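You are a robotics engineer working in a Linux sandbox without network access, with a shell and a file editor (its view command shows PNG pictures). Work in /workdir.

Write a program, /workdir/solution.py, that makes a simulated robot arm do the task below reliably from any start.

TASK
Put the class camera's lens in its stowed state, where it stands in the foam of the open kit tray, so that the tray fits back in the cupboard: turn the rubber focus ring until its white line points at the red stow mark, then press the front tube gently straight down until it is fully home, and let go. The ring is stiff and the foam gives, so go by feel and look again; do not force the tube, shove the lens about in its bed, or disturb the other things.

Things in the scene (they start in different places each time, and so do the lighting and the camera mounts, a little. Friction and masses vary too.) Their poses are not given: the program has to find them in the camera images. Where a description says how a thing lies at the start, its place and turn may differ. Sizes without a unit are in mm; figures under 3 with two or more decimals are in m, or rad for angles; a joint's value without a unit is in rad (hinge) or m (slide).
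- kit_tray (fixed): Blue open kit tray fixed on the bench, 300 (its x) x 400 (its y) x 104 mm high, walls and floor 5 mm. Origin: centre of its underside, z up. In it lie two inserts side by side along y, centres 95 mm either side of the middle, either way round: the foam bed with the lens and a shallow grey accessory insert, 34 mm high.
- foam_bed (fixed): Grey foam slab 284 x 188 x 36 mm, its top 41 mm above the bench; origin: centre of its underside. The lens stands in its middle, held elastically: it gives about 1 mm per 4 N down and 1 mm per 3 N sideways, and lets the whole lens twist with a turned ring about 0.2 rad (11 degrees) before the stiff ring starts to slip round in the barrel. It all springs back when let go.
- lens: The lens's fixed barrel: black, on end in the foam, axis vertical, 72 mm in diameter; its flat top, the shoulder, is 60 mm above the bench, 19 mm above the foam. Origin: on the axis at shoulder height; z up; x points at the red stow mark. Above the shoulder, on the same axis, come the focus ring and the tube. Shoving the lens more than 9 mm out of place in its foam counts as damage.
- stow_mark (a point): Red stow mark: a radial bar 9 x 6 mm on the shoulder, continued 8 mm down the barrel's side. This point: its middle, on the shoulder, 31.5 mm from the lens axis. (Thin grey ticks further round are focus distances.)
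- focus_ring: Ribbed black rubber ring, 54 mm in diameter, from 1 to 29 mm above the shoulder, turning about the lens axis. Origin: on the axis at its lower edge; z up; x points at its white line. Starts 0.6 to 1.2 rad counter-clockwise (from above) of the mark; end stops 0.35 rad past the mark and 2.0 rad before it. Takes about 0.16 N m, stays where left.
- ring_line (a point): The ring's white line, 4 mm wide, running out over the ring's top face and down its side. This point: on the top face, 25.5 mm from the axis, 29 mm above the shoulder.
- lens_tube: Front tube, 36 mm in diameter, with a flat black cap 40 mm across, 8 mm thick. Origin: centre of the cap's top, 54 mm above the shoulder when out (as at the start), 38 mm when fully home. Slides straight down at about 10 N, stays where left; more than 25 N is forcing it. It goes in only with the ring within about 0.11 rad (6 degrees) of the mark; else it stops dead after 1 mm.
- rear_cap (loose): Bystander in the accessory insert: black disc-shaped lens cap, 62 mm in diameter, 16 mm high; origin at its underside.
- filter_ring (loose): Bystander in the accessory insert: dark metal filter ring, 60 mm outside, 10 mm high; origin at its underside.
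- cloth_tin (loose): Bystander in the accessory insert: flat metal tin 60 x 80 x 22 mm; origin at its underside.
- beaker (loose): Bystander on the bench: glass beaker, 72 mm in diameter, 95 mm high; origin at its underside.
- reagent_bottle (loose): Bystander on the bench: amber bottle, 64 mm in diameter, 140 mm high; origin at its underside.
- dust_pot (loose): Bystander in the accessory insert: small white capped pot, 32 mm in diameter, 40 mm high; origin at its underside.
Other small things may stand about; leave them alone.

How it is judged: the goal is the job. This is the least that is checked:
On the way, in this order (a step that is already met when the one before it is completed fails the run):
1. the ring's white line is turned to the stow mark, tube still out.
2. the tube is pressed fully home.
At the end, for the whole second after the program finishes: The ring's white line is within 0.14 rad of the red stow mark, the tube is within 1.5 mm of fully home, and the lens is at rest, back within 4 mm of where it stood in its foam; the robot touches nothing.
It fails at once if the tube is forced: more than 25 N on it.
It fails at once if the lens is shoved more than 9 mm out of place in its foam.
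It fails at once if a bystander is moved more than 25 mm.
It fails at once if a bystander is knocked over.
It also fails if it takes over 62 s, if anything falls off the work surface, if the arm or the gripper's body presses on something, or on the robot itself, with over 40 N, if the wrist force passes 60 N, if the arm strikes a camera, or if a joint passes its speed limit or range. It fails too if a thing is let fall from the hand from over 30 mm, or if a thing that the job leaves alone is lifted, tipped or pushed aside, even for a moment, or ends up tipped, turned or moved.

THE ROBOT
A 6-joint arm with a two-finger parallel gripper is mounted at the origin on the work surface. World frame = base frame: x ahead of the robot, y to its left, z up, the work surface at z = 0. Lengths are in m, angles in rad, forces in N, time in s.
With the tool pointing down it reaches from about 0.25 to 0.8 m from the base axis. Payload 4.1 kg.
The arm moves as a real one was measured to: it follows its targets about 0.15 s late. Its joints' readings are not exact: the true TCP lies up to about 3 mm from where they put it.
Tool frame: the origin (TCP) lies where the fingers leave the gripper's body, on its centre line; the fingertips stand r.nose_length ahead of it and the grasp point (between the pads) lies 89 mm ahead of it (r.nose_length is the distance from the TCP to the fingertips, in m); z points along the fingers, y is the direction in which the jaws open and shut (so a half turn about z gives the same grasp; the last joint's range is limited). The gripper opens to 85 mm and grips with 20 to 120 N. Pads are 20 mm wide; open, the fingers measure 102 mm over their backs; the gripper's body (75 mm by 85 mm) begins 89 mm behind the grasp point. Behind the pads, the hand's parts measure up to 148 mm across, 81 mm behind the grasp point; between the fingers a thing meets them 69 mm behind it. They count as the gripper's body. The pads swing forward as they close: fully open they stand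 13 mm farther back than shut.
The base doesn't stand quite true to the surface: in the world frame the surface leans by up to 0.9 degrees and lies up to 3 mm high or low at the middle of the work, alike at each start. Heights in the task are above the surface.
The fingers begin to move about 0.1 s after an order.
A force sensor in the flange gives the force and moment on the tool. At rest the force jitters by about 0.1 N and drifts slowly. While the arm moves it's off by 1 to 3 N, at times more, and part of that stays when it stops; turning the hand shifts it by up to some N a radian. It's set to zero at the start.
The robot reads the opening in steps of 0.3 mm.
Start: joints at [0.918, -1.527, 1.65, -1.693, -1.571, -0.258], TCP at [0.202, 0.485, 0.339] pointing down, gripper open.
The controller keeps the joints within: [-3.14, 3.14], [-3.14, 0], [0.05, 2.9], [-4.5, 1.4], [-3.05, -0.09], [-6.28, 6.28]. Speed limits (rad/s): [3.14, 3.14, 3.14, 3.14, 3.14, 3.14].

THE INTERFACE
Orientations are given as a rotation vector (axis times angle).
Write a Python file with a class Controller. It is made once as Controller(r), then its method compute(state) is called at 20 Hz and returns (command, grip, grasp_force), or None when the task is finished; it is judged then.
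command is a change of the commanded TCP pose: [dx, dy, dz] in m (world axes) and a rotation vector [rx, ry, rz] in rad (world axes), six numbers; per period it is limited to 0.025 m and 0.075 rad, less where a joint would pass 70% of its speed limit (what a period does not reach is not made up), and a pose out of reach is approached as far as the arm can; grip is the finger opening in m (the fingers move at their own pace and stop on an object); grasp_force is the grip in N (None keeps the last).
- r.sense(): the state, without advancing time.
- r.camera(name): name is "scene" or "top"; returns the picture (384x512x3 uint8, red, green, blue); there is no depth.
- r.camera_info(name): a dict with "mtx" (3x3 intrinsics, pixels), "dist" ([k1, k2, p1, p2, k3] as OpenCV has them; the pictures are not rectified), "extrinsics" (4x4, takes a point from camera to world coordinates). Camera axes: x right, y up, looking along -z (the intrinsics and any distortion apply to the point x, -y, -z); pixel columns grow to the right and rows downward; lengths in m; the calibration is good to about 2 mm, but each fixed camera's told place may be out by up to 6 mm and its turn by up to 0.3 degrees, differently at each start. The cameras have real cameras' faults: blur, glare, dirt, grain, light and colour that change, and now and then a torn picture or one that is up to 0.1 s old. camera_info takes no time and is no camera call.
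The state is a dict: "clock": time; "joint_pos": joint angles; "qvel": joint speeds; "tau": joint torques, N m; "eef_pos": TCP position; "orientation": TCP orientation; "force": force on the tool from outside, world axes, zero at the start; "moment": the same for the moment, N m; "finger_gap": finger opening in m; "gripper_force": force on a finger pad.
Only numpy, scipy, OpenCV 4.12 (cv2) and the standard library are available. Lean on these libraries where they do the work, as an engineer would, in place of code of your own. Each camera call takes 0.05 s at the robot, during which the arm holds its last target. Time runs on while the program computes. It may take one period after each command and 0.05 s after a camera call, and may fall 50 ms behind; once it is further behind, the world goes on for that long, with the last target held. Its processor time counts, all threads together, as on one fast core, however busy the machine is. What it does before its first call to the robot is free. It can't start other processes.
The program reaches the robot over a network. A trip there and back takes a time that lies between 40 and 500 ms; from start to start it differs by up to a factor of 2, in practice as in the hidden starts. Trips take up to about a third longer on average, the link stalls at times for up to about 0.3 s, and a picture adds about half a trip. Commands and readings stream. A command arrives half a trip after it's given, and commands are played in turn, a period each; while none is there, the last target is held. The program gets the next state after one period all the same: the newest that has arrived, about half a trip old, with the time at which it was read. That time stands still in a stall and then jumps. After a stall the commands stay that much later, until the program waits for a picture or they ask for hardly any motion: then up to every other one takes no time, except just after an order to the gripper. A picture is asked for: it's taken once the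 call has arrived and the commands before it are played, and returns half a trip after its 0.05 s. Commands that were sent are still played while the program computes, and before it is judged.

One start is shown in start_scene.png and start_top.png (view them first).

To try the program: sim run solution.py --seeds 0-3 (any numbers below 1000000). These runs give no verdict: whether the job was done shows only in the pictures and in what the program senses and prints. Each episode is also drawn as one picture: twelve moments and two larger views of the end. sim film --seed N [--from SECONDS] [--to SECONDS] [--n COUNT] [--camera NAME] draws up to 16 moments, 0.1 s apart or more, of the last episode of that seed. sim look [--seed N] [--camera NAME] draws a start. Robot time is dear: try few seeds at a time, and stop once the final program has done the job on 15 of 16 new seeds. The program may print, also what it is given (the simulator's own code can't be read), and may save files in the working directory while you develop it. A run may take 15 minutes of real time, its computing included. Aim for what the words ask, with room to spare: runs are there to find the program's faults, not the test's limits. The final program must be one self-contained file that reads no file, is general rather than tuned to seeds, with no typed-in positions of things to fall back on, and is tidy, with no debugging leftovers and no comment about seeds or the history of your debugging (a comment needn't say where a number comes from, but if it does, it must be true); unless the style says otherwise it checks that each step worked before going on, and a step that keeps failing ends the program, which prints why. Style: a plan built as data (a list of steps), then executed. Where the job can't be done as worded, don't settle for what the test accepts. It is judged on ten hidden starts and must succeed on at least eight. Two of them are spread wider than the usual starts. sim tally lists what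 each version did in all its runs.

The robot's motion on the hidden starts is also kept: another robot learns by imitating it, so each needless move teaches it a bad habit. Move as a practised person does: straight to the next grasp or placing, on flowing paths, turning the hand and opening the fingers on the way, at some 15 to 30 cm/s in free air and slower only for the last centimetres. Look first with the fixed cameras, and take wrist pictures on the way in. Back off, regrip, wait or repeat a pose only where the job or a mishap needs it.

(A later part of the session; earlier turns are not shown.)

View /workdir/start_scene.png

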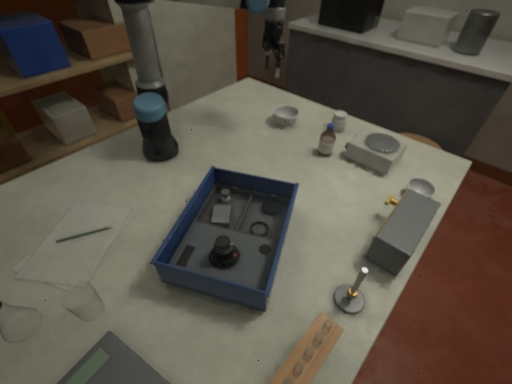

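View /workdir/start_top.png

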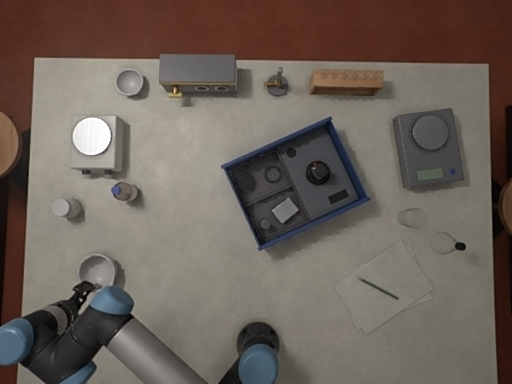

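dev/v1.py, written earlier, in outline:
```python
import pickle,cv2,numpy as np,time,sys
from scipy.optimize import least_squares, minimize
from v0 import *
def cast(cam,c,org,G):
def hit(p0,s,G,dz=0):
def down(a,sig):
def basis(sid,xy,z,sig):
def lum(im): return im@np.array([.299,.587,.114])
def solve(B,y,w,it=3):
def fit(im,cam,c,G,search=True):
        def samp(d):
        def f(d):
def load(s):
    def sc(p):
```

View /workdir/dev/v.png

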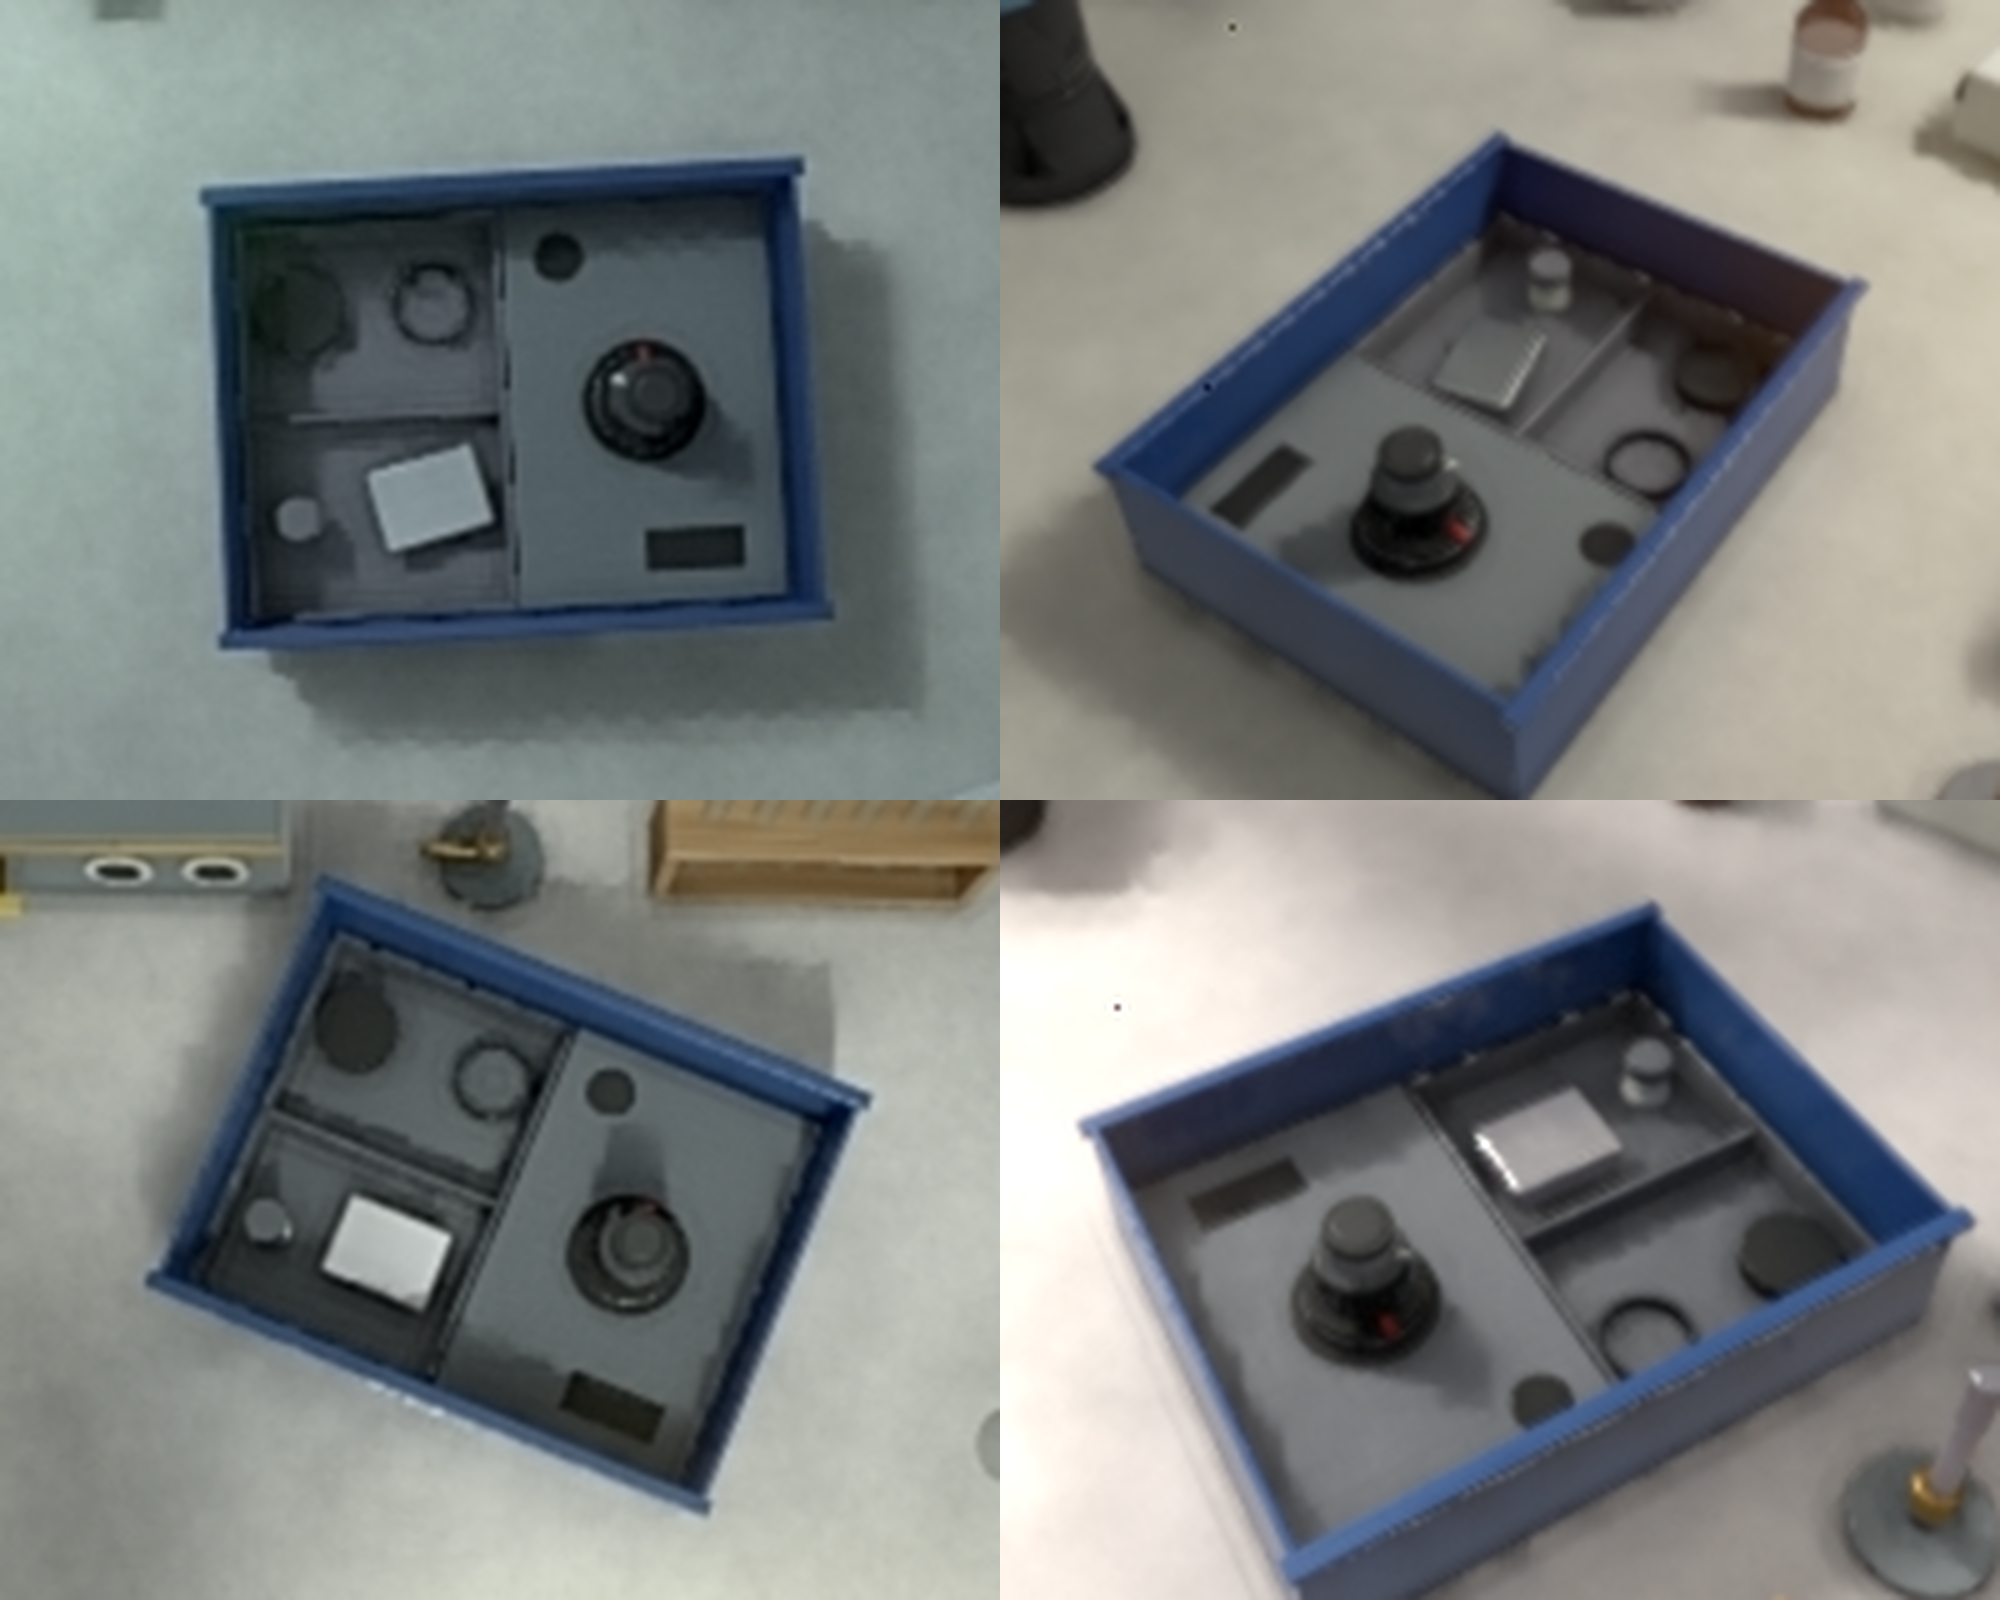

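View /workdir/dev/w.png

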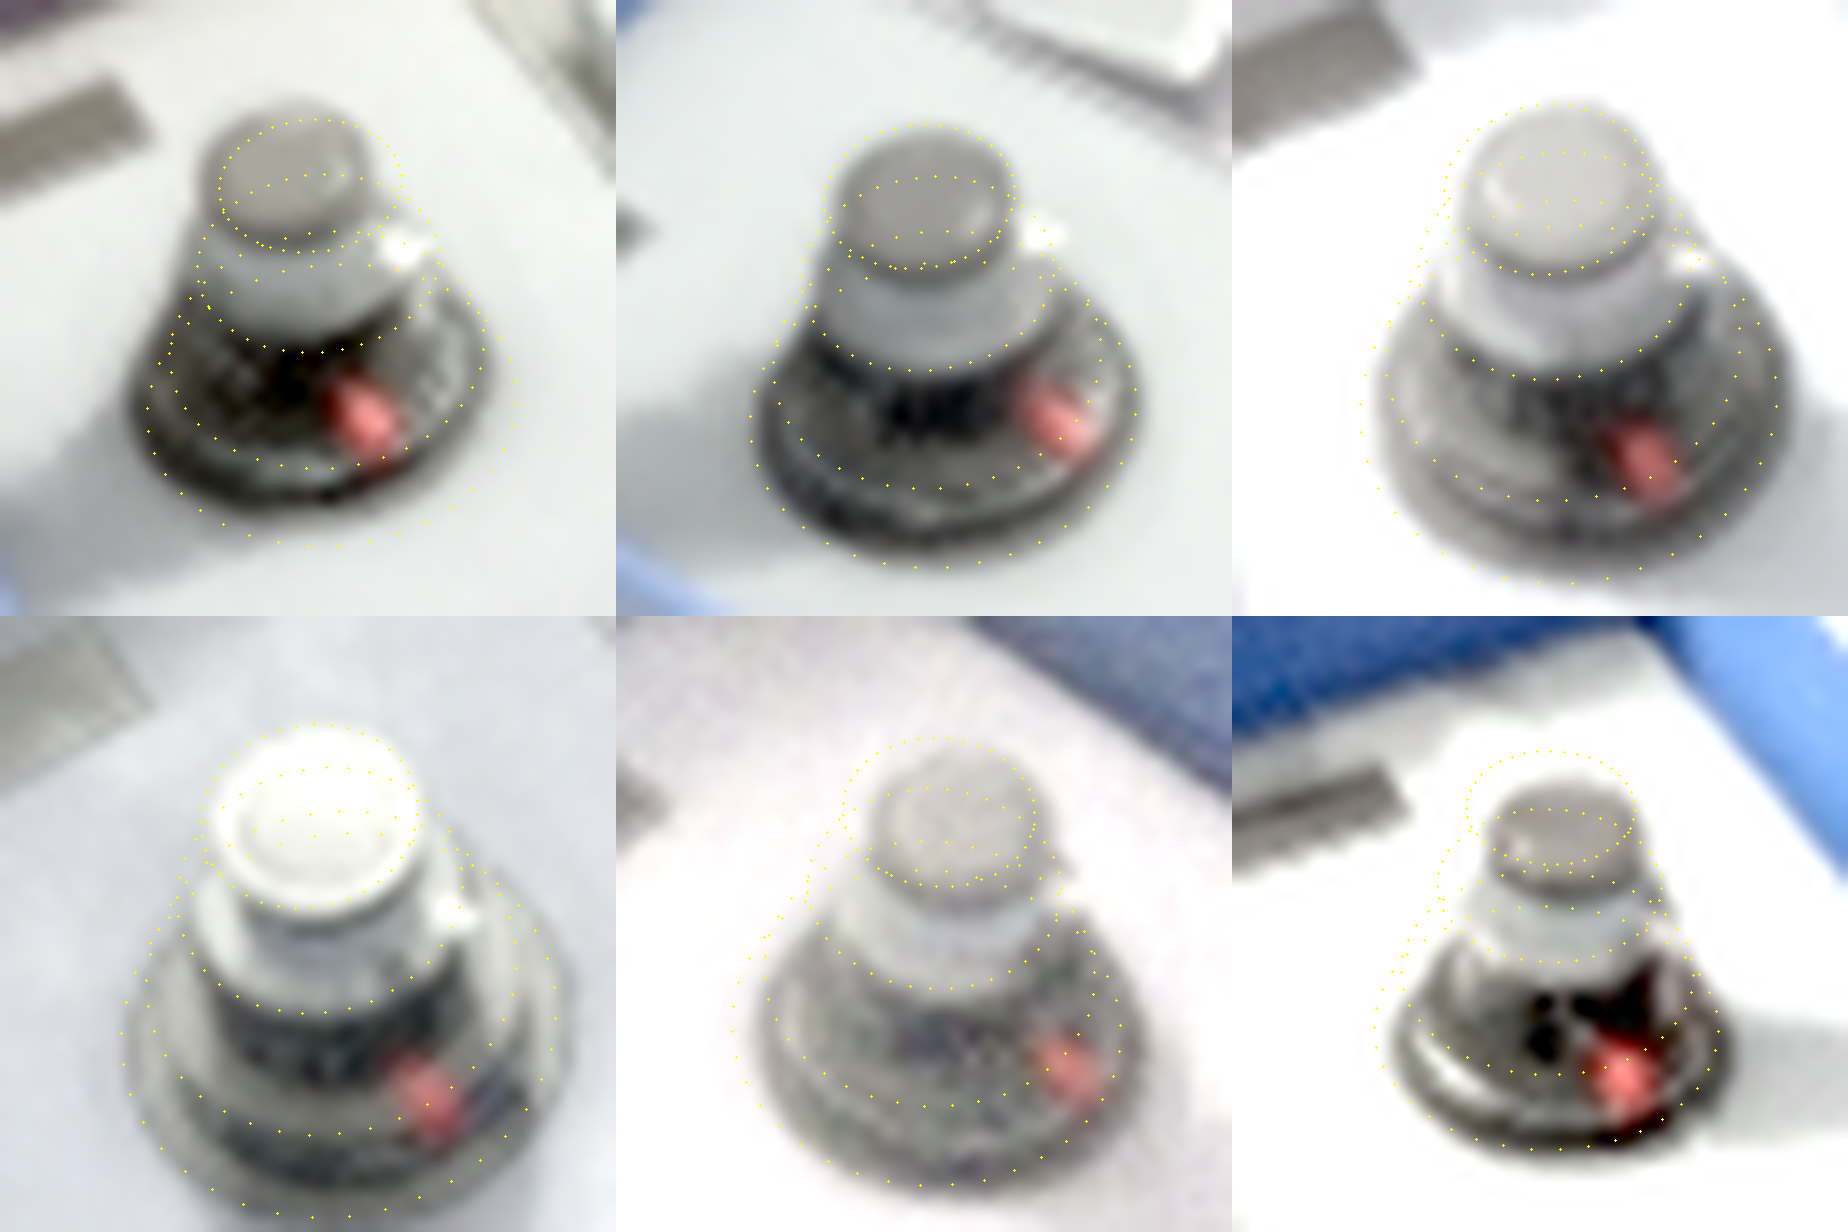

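```bash
cd /workdir/dev; cat > v2.py <<'E'
from v1 import *
from scipy.ndimage import map_coordinates, gaussian_filter
def blue(im): return (im[...,2]-(im[...,0]+im[...,1])/2)
def tray_pts(q,cam,g):
    # silhouette edges of tray: list of (points)
    x,y,z,a=q;R=np.array([[np.cos(a),-np.sin(a),0],[np.sin(a),np.cos(a),0],[0,0,1]]);o=np.array([x,y,z])
    cl=(cam.c-o)@R;t=np.linspace(-.85,.85,40);P=[];N=[];ID=[]
    for ax,half,ln,lip,zt in ((0,.15,.2,g[0],g[2]),(1,.2,.15,g[1],g[3])):
        for sg in (1,-1):
            p=np.zeros((40,3));p[:,1-ax]=t*ln;n=np.zeros(3);n[ax]=sg
            top=(sg*(half+lip),zt)
            k=(sg*cl[ax]-half-lip)/(cl[2]-zt)
            if k*zt>lip+.002:
                p[:,ax]=sg*(half+g[4]);p[:,2]=0;i=2
            else: p[:,ax]=top[0];p[:,2]=zt;i=ax
            P.append(p);N.append(np.tile(n,(40,1)));ID+= [i]*40
            if k>.3:
                p=p.copy();p[:,ax]=sg*(half-g[5+ax]);p[:,2]=zt;P.append(p);N.append(np.tile(-n,(40,1)));ID+=[3+ax]*40
    P=np.vstack(P)@R.T+o;N=np.vstack(N)@R.T
    T=np.cross(N,[0,0,1]);uv=cam.proj(P);tt=cam.proj(P+T*1e-3)-uv;n=np.c_[tt[:,1],-tt[:,0]];n/=np.linalg.norm(n,axis=1)[:,None]
    n*=np.sign(((cam.proj(P+N*1e-3)-uv)*n).sum(1))[:,None]
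    return uv,n,np.array(ID)
def trayfit(im,cam,q,g,free=(0,1,3)):
    b=gaussian_filter(blue(im),.6);q=np.array(q,float);free=list(free)
    for rng in (5,3,2):
        uv,n,ID=tray_pts(q,cam,g);s=np.arange(-rng,rng+.01,.1)
        pts=uv[:,None]+s[None,:,None]*n[:,None]
        pr=map_coordinates(b,[pts[...,1],pts[...,0]],order=3);d=-np.gradient(pr,axis=1);tg=uv+n*s[d.argmax(1)][:,None]
        def f(x):
            qq=q.copy();qq[free]=x;u=tray_pts(qq,cam,g)[0]
            return ((u-tg)*n).sum(1) if len(u)==len(tg) else np.ones(len(tg))*9
        r=least_squares(f,q[free],loss='soft_l1',f_scale=.3,x_scale=.003);q[free]=r.x
    return q,[np.round(np.median(r.fun[ID==i]),2) if (ID==i).any() else np.nan for i in range(5)]
def circ_edges(Y,cam,c,r,z,lo=-np.pi,hi=np.pi,rng=1.5):
    a=np.linspace(lo,hi,60,endpoint=False)+np.arctan2(*(cam.c-c)[1::-1]);e=np.c_[np.cos(a),np.sin(a),0*a];P=np.r_[c[:2],z]+r*e
    uv=cam.proj(P);tt=cam.proj(P+np.cross([0,0,1],e)*1e-4)-uv;n=np.c_[tt[:,1],-tt[:,0]];n/=np.linalg.norm(n,axis=1)[:,None]
    n*=np.sign(((cam.proj(P+e*1e-3)-uv)*n).sum(1))[:,None]
    s=np.arange(-rng,rng+.01,.05);pts=uv[:,None]+s[None,:,None]*n[:,None]
    pr=map_coordinates(Y,[pts[...,1],pts[...,0]],order=3);d=np.gradient(pr,axis=1)
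    return uv+n*s[d.argmax(1)][:,None],n,e
def circfit(im,cam,c,z,lo=-np.pi,hi=np.pi):
    Y=lum(im);x=np.r_[c[:2],.043]
    for rng in (2.5,1.5,1.5):
        tg,n,e=circ_edges(Y,cam,np.r_[x[:2],0],x[2],z,lo,hi,rng)
        r=least_squares(lambda x:((cam.proj(np.r_[x[:2],z]+x[2]*e)-tg)*n).sum(1),x,loss='soft_l1',f_scale=.2,x_scale=.003);x=r.x
    return x,np.median(abs(r.fun))
if __name__=='__main__':
    g=[.003,.0,.104,.104,0,.005,.005];out={}
    for s in range(16):
        ct,cs,it,isc,p,t=load(s)
        q,r1=trayfit(it,ct,[t[1],t[2],0,t[5]],g);q2,r2=trayfit(isc,cs,q,g)
        k=np.sign((p[:2]-q[:2])@[-np.sin(q[3]),np.cos(q[3])])
        L=lambda q:np.r_[q[:2]+k*.095*np.array([-np.sin(q[3]),np.cos(q[3])]),0]
        x,e=circfit(it,ct,L(q),.041);x2,e2=circfit(isc,cs,L(q2),.041,-1.9,1.9)
        v=(cs.c-L(q))[:2];v/=np.linalg.norm(v);Rv=np.array([v,[-v[1],v[0]]])
        print(s,q[3].round(3),(q2-q)[3].round(3),'scene-top',((L(q2)-L(q))[:2]*1e3).round(1),'top',((x[:2]-L(q)[:2])*1e3).round(1),(x[2]*1e3).round(1),e.round(2),'sc',(Rv@(x2[:2]-L(q2)[:2])*1e3).round(1),(x2[2]*1e3).round(1),e2.round(2),np.array(r1),np.array(r2))
        out[s]=(q,q2,L(q),L(q2),x,x2)
    pickle.dump(out,open('tr.pkl','wb'))
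E
python3 v2.py
```

```text
0 -0.436 0.002 scene-top [-10.4   1.8] top [ 1.8 -1.9] 43.8 0.1 sc [ 3.8 -4.1] 41.8 0.3 [-1.34 -0.72   nan   nan   nan] [-0.3  -0.1  -0.21 -0.1    nan]
1 0.404 0.005 scene-top [ 4.5 -8. ] top [-0.3 -0.7] 43.4 0.1 sc [ 2.7 -0.7] 43.7 0.1 [-0.5  -0.43 -0.6    nan   nan] [-0.3  1.3  0.1  nan -0.1]
2 -0.366 0.003 scene-top [-3.7 15.2] top [ 1.8 -1.5] 43.5 0.06 sc [  7.5 -12.2] 43.0 0.13 [-1.14 -0.57   nan   nan   nan] [ 0.5   2.    0.21 -0.21   nan]
3 0.073 0.004 scene-top [-0.2  4. ] top [ 2.3 -1.5] 43.3 0.05 sc [1.4 0.2] 43.3 0.1 [-1.29 -0.51   nan   nan   nan] [ 0.6  0.9 -0.1 -0.6 -0.4]
4 -0.379 0.003 scene-top [-2.2  7.7] top [-0.6  0.5] 43.6 0.09 sc [ 3.  -2.8] 43.8 0.1 [-0.39 -0.31 -0.41   nan   nan] [-0.2  0.8 -0.4 -0.3  nan]
5 -0.197 0.007 scene-top [-3.  -0.4] top [-0.2 -1. ] 43.4 0.07 sc [0.3 1.6] 36.4 0.12 [-0.78 -0.61 -0.92   nan   nan] [ 0.2   0.89 -0.19 -0.39 -0.31]
6 -0.111 0.005 scene-top [2.5 2.8] top [ 2.8 -1.1] 43.6 0.1 sc [-1.2  1.8] 43.7 0.1 [-1.38 -0.64   nan   nan   nan] [-0.61 -0.25 -0.29   nan   nan]
7 -0.243 -0.006 scene-top [0.4 6.1] top [3.2 0. ] 43.4 0.05 sc [1.2 0.1] 43.8 0.1 [-1.35 -0.69   nan   nan   nan] [ 0.3   0.3  -0.15 -0.29 -0.11]
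8 0.257 0.009 scene-top [-8. -4.] top [1.6 0.7] 43.2 0.05 sc [10.7 15.1] 42.6 0.21 [-1.1  -0.41   nan   nan   nan] [2.   2.   0.29  nan 0.  ]
9 0.247 0.003 scene-top [-11.7   2.2] top [ 2.8 -0.4] 43.2 0.08 sc [-0.4  2.4] 35.9 0.15 [-1.11 -0.39   nan   nan   nan] [-0.2   1.15 -0.1    nan -0.2 ]
10 -0.322 0.004 scene-top [ 1.3 12.3] top [-0.4 -0.5] 43.5 0.1 sc [ 3.1 -5.2] 45.1 0.09 [-0.65 -0.5  -0.8    nan   nan] [-0.01  1.4  -0.39 -0.36   nan]
11 -0.419 -0.004 scene-top [ 2.5 -3.4] top [ 1.7 -1.2] 43.3 0.05 sc [1.5 0.4] 43.1 0.19 [-1.1  -0.29   nan   nan   nan] [ 0.7   0.8   0.15 -0.3    nan]
12 -0.293 -0.0 scene-top [ 3.8 -5.7] top [1.8 0.9] 43.3 0.1 sc [3.  1.7] 43.5 0.11 [-1.  -0.2  nan  nan  nan] [ 1.6  1.5  0.2 -0.1  nan]
13 -0.212 -0.002 scene-top [-6.3 -0.8] top [2.  0.2] 43.5 0.09 sc [2.  0.5] 43.5 0.11 [-1.29 -0.9    nan   nan   nan] [ 0.7   0.7  -0.   -0.66 -0.2 ]
14 0.325 0.001 scene-top [-0.7 -0.6] top [ 1.  -0.6] 43.5 0.05 sc [0.9 0.4] 42.9 0.13 [-1.24 -0.95   nan   nan   nan] [-0.   0.9  0.   nan -0.2]
15 -0.405 -0.005 scene-top [ 1.8 -1.7] top [2.1 1. ] 44.0 0.09 sc [1.8 1.6] 43.2 0.15 [-1.18 -0.66   nan   nan   nan] [ 0.99  0.6   0.11 -0.05 -0.1 ]
```

```bash
cd /workdir/dev; cat > v3.py <<'E'
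from v2 import *
CYL=[(.036,.041,.060),(.027,.060,.089),(.018,.089,.106),(.020,.106,.114)]
def visible(P,cam,c):
    d=cam.c-P;s=d[...,:2]/d[...,2:];p=P[...,:2]-c[:2];ok=np.ones(P.shape[:-1],bool)
    for r,lo,hi in CYL:
        t=np.clip(-(p*s).sum(-1)/(s*s).sum(-1),np.maximum(lo-P[...,2],0),np.maximum(hi-P[...,2],0))
        ok&=~((P[...,2]<hi-1e-4)&(np.linalg.norm(p+s*t[...,None],axis=-1)<r-3e-4))
    return ok
def edges(cam,c,EDG):
    U=[];N=[];I=[]
    for k,(r,z,m) in enumerate(EDG):
        a=np.linspace(0,2*np.pi,m,endpoint=False);e=np.c_[np.cos(a),np.sin(a),0*a];P=np.r_[c[:2],z]+r*e
        v=visible(P,cam,c);P=P[v];e=e[v]
        uv=cam.proj(P);tt=cam.proj(P+np.cross([0,0,1],e)*1e-4)-uv;n=np.c_[tt[:,1],-tt[:,0]];n/=np.linalg.norm(n,axis=1)[:,None]
        n*=np.sign(((cam.proj(P+e*1e-3)-uv)*n).sum(1))[:,None]
        U.append(uv);N.append(n);I+=[k]*len(uv)
    return np.vstack(U),np.vstack(N),np.array(I)
EDG=[(.0434,.041,90),(.027,.089,40),(.020,.114,40)]
def locate(im,cam,c,rng,EDG=EDG):
    Y=lum(im);uv,n,I=edges(cam,c,EDG)
    gx=gaussian_filter(Y,.6,order=(0,1));gy=gaussian_filter(Y,.6,order=(1,0))
    o=uv.mean(0).astype(int)-40;gx=gx[o[1]:o[1]+80,o[0]:o[0]+80];gy=gy[o[1]:o[1]+80,o[0]:o[0]+80];uv=uv-o
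    sc=np.median(np.hypot(gx,gy)[25:55,25:55])
    d=np.zeros(2)
    for r,st in ((rng,.5),(.5,.05)):
        g=np.arange(-r,r+1e-6,st);D=np.stack(np.meshgrid(g,g),-1).reshape(-1,2)+d
        p=(uv[None]+D[:,None]);co=[p[...,1],p[...,0]];od=1 if st>.1 else 3
        a=map_coordinates(gx,co,order=od);b=map_coordinates(gy,co,order=od)
        gn=a*n[:,0]+b*n[:,1];gt=-a*n[:,1]+b*n[:,0]
        S=(np.log1p((gn/sc)**2)-np.log1p((gt/sc)**2)).mean(1);d=D[S.argmax()]
        if st>.1: second=S[np.linalg.norm(D-d,axis=1)>2].max()
    return cam.back(cam.proj(np.r_[c[:2],.06])+d,.06)[0],S.max(),second
def strip(im,cam,c,a,prof):
    P=np.stack([np.c_[c[0]+r*np.cos(a),c[1]+r*np.sin(a),z+0*a] for r,z in prof]);uv=cam.proj(P)
    return np.dstack([map_coordinates(im[...,k],[uv[...,1],uv[...,0]],order=3) for k in range(3)]),visible(P,cam,c)
if __name__=='__main__':
    tr=pickle.load(open('tr.pkl','rb'));out={};T=[]
    for s in range(16):
        ct,cs,it,isc,p,t=load(s);q,q2,L,L2,x,x2=tr[s]
        a,s1,s1b=locate(it,ct,p,6);b,s2,s2b=locate(isc,cs,a,7)
        oth=2*np.array([t[1],t[2],0])-p;s3=locate(it,ct,oth,6)[1]
        a=locate(it,ct,a,2.5)[0];b=locate(isc,cs,b,2.5)[0]
        print(s,((a-x)[:2]*1e3).round(1),np.round([s1,s1b,s3],2),((b-x2)[:2]*1e3).round(1),np.round([s2,s2b],2),'scene-top',((b-a)[:2]*1e3).round(1))
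        out[s]=(a,b,q[3])
        an=q[3]+np.arange(-.8,2,.01);row=[]
        prof=[(r,.089) for r in np.arange(.016,.027,.0005)]+[(.027,z) for z in np.arange(.089,.06,-.001)]+[(r,.06) for r in np.arange(.027,.036,.0005)]+[(.036,z) for z in np.arange(.06,.046,-.001)]
        for im,cam,c in ((it,ct,a),(isc,cs,b)):
            v,ok=strip(im,cam,c,an,prof);v=np.clip(v/np.median(v)*70,0,255);v[~ok]*=(.4,.4,1);v[::4,80]=(0,255,0);v[-2:]=255;row.append(v.astype(np.uint8)[:,:,::-1])
        T.append(np.hstack(row))
    pickle.dump(out,open('c.pkl','wb'))
    cv2.imwrite('v.png',cv2.resize(np.hstack([np.vstack(T[:8]),np.vstack(T[8:])]),None,fx=1.75,fy=2))
E
python3 v3.py
```

View /workdir/dev/v.png

```text
0 [-0.4  0.6] [1.95 0.86 0.25] [-0.7  3.3] [1.   0.68] scene-top [-12.    0.9]
1 [-0.2  0.3] [2.06 1.   0.3 ] [-0.6  0.1] [1.6  0.94] scene-top [  5.  -10.2]
2 [-0.2  0.6] [2.01 0.86 0.5 ] [0.4 0.3] [1.62 0.77] scene-top [-7.9  2.5]
3 [-0.1  0.6] [2.32 1.13 0.52] [-0.1  0.6] [2.1  0.96] scene-top [-1.4  4.7]
4 [-0.9  0.5] [2.   1.2  0.21] [-1.   0.8] [2.02 1.14] scene-top [-1.4  3.4]
5 [-0.9  0.5] [2.15 1.09 0.32] [-0.1 -0.2] [1.09 0.59] scene-top [-0.4  0.3]
6 [-1.   0.2] [2.08 0.98 0.35] [-0.4  0.3] [1.98 1.09] scene-top [1.1 5.9]
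7 [0.7 0.5] [2.06 1.01 0.27] [0.1 0.5] [2.1 1.1] scene-top [-2.8  5.1]
8 [-0.8 -0.3] [2.1  0.98 0.32] [ 0.4 -1.4] [1.64 0.96] scene-top [10.1 -5.9]
9 [-0.6  0.4] [1.94 0.85 0.4 ] [-0.4 -0.9] [1.25 0.61] scene-top [-12.4   2.8]
10 [-0.4  0.5] [2.16 1.09 0.31] [-0.4 -0.4] [1.23 0.64] scene-top [0.6 5.9]
11 [-1.1 -0.1] [2.25 1.12 0.27] [ 0.1 -1. ] [1.85 0.9 ] scene-top [ 3.2 -4. ]
12 [-0.4  0.2] [1.85 0.78 0.34] [ 0.1 -0.3] [1.9  0.99] scene-top [ 5.7 -7.8]
13 [-0.4  0. ] [2.07 0.93 0.47] [-0.4  0.1] [1.64 0.91] scene-top [-6.6 -2.4]
14 [-0.3  0.2] [2.05 1.02 0.31] [ 0.5 -0.3] [1.91 1.  ] scene-top [-0. -1.]
15 [1.1 0.7] [1.73 0.88 0.28] [ 0.4 -0.8] [1.76 0.87] scene-top [ 1.1 -5.2]
```

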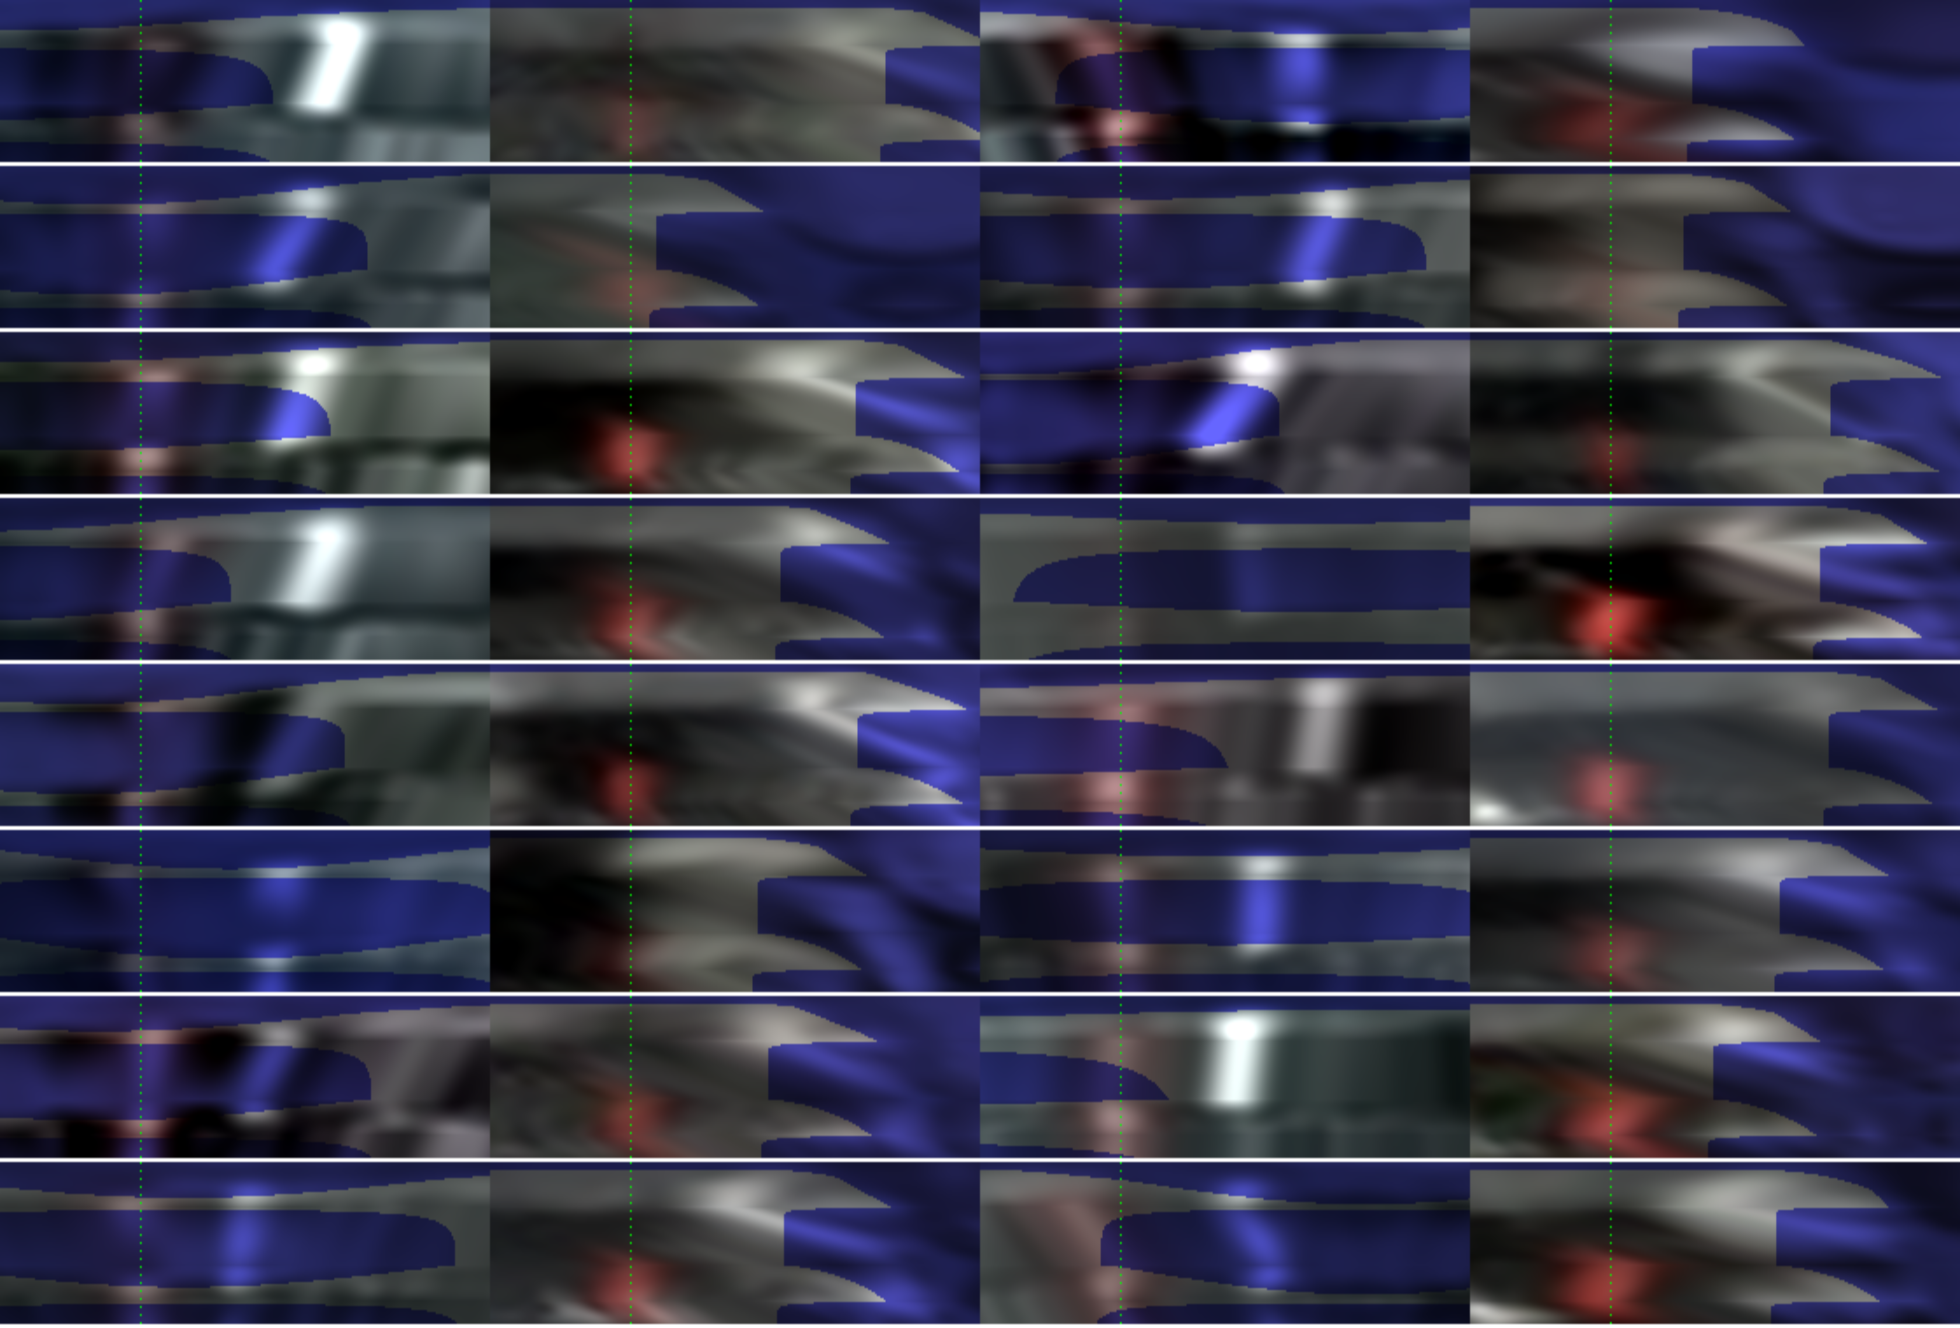

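```bash
cd /workdir/dev; cat > mk_exp.py <<'E'
import re
src=''
v0=open('v0.py').read();src+=v0[:v0.index("if __name__")]
src+='from scipy.ndimage import map_coordinates, gaussian_filter\nfrom scipy.spatial.transform import Rotation as Rot\ndef lum(im): return im@np.array([.299,.587,.114])\n'
v3=open('v3.py').read();src+=v3[v3.index('CYL='):v3.index("if __name__")]
src+='''
def yaw_of(st):
    m=Rot.from_rotvec(st['orientation']).as_matrix();return np.arctan2(m[1,0],m[0,0])
def mj(t): return t**3*(10-15*t+6*t*t)
class Controller:
    def __init__(s,r):
        s.r=r;s.st=r.sense();s.p=s.st['eef_pos'].copy();s.yaw=yaw_of(s.st);s.grip=.085;s.gf=40;s.log=[];s.ph='';s.d={'img':{'top':[],'scene':[]},'mid':[]};s.g=s.run();s.f0=np.zeros(3)
    def compute(s,st):
        s.st=st;c=next(s.g,None)
        s.log.append((s.ph,st['clock'],*st['eef_pos'],yaw_of(st),*st['force'],*st['moment'],st['finger_gap'],st['gripper_force'],*s.p,s.yaw,s.grip))
        if c is None:
            s.d['log']=s.log;k=int(s.d['top']['extrinsics'][0,3]*1e8);pickle.dump(s.d,open('/workdir/data/e%d.pkl'%k,'wb'));print('KEY',k)
        return c
    def to(s,p=None,yaw=None):
        p=s.p if p is None else np.array(p);yaw=s.yaw if yaw is None else yaw
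        c=np.r_[p-s.p,0,0,yaw-s.yaw];s.p=p.copy();s.yaw=yaw;return c,s.grip,s.gf
    def comply(s):
        f=(s.st['force']-s.f0)[:2];n=np.linalg.norm(f);f=f*max(0,1-.7/max(n,1e-6))
        tg=s.st['eef_pos'][:2]+s.off[:2]+f/3000;p=s.p.copy()
        if n>.7:p[:2]+=.3*(tg-p[:2])
        return p
    def turn(s,dy,v):
        n=int(abs(dy)/v*20*1.3)+1;y0=s.yaw
        for i in range(n):
            t=(i+1)/n;yield s.to(s.comply(),y0+dy*(t*t*(3-2*t)))
    def wait(s,n):
        for i in range(n):yield s.to()
    def pics(s):
        for i in range(2):s.d['mid'].append((s.ph,len(s.log),s.r.camera('scene'),s.r.sense()))
    def run(s):
        r=s.r;d=s.d
        for n in ('top','scene'):
            d[n]=r.camera_info(n);d['img'][n]=[r.camera(n) for i in range(2)]
        ct=Cam(d['top']);cs=Cam(d['scene']);it=np.mean(d['img']['top'],0);isc=np.mean(d['img']['scene'],0)
        t=tray(it,ct)
        a=max((locate(it,ct,np.array([t[1]-k*.095*np.sin(t[5]),t[2]+k*.095*np.cos(t[5]),.08]),6) for k in (1,-1)),key=lambda x:x[1])[0]
        b=locate(isc,cs,a,7)[0];c=(.55*a+.45*b);d['ab']=(a,b,c)
        an=t[5]+np.arange(.5,1.3,.01);v=strip(it,ct,a,an,[(.024,.089)])[0];line=an[lum(v[0]).argmax()];d['line']=line;d['mark']=t[5]
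        print(a,b,line,t[5]);s.ph='go'
        p0=s.p.copy();y0=s.yaw;zg=.072+.103;n=70
        for i in range(n):
            t_=(i+1)/n;u=mj(min(1,t_/.8));w=mj(max(0,(t_-.4)/.6))
            yield s.to(np.r_[p0[:2]+u*(c[:2]-p0[:2]),p0[2]+w*(.235-p0[2])],y0+u*(line-y0))
        for i in range(20): yield s.to(np.r_[c[:2],.235+mj((i+1)/20)*(zg-.235)])
        yield from s.wait(12);s.f0=s.st['force'].copy();s.off=s.p-s.st['eef_pos'];s.ph='close'
        for g in list(np.linspace(.075,.052,20))+[.04]*15:
            s.grip=g;yield s.to(s.comply())
        s.ph='turn';yield from s.turn(-(line-t[5]+.2),.7)
        s.ph='hold';yield from s.wait(4);s.pics();yield from s.wait(12)
        s.ph='stop';yield from s.turn(-.55,.4)
        s.ph='hold2';yield from s.wait(10)
        s.ph='back';yield from s.turn(.95,.6)
        s.ph='hold3';yield from s.wait(4);s.pics();yield from s.wait(8)
        s.ph='open';s.grip=.07;yield from s.wait(12);s.pics()
        s.ph='up';p0=s.p.copy()
        for i in range(16): yield s.to(np.r_[p0[:2],p0[2]+mj((i+1)/16)*(.235-p0[2])])
        s.grip=0;yield from s.wait(24);s.f0=s.st['force'].copy();s.off=s.p-s.st['eef_pos'];s.ph='press'
        for i in range(200):
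            f=s.st['force'][2]-s.f0[2];z=max(s.st['eef_pos'][2]+s.off[2]-(17-f)/4000,s.p[2]-.0005)
            yield s.to(np.r_[s.p[:2],z])
            if f>16:break
        s.ph='hold4';yield from s.wait(6);s.ph='leave';p0=s.p.copy()
        for i in range(20): yield s.to(p0+[0,0,.05*mj((i+1)/20)])
        yield from s.wait(8);s.pics()
'''
open('exp.py','w').write(src)
E
python3 mk_exp.py; cat > run.sh <<'E'
#!/bin/bash
# usage: run.sh program seeds prefix
cd /workdir; sim run $1 --seeds $2 | tee dev/o.txt; python3 - $3 <<'P'
import re,os,sys
t=open('/workdir/dev/o.txt').read()
for blk in re.split(r'(?m)^seed ',t)[1:]:
    s=blk.split(':')[0];m=re.search(r'KEY (\d+)',blk)
    if m: os.rename(f'/workdir/data/e{m[1]}.pkl',f'/workdir/data/{sys.argv[1]}{s}.pkl')
P
E
chmod +x run.sh; ./run.sh dev/exp.py 3-4 x; python3 -c "import matplotlib; print('mpl')"; ls ../pics
```

```text
seed 3: ran (34.26 s, 0.14 s of it while the program computed)
  peaks (forces smoothed over 0.04 s; joint_speed as a share of its limit): {'wrist_N': 12.4, 'joint_speed': 0.35}
  printed:
    [ 0.55409744 -0.12822677  0.06      ] [ 0.55272073 -0.12357554  0.06      ] 1.1392036732051054 0.0692036732051049
    KEY 44770593
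seed 4: ran (33.49 s, 0.16 s of it while the program computed)
  peaks (forces smoothed over 0.04 s; joint_speed as a share of its limit): {'wrist_N': 13.95, 'joint_speed': 0.36}
  printed:
    [ 0.61823311 -0.15873316  0.06      ] [ 0.61671956 -0.1552028   0.06      ] 0.669203673205105 -0.3707963267948955
    KEY 42434147
seed 3 drawn, picture: /workdir/pics/film_18_3.png
seed 4 drawn, picture: /workdir/pics/film_18_4.png
2 run
film_18_3.png
film_18_4.png
look_1.png
look_2.png
Traceback (most recent call last):
  File "<string>", line 1, in <module>
    import matplotlib; print('mpl')
    ^^^^^^^^^^^^^^^^^
ModuleNotFoundError: No module named 'matplotlib'
```

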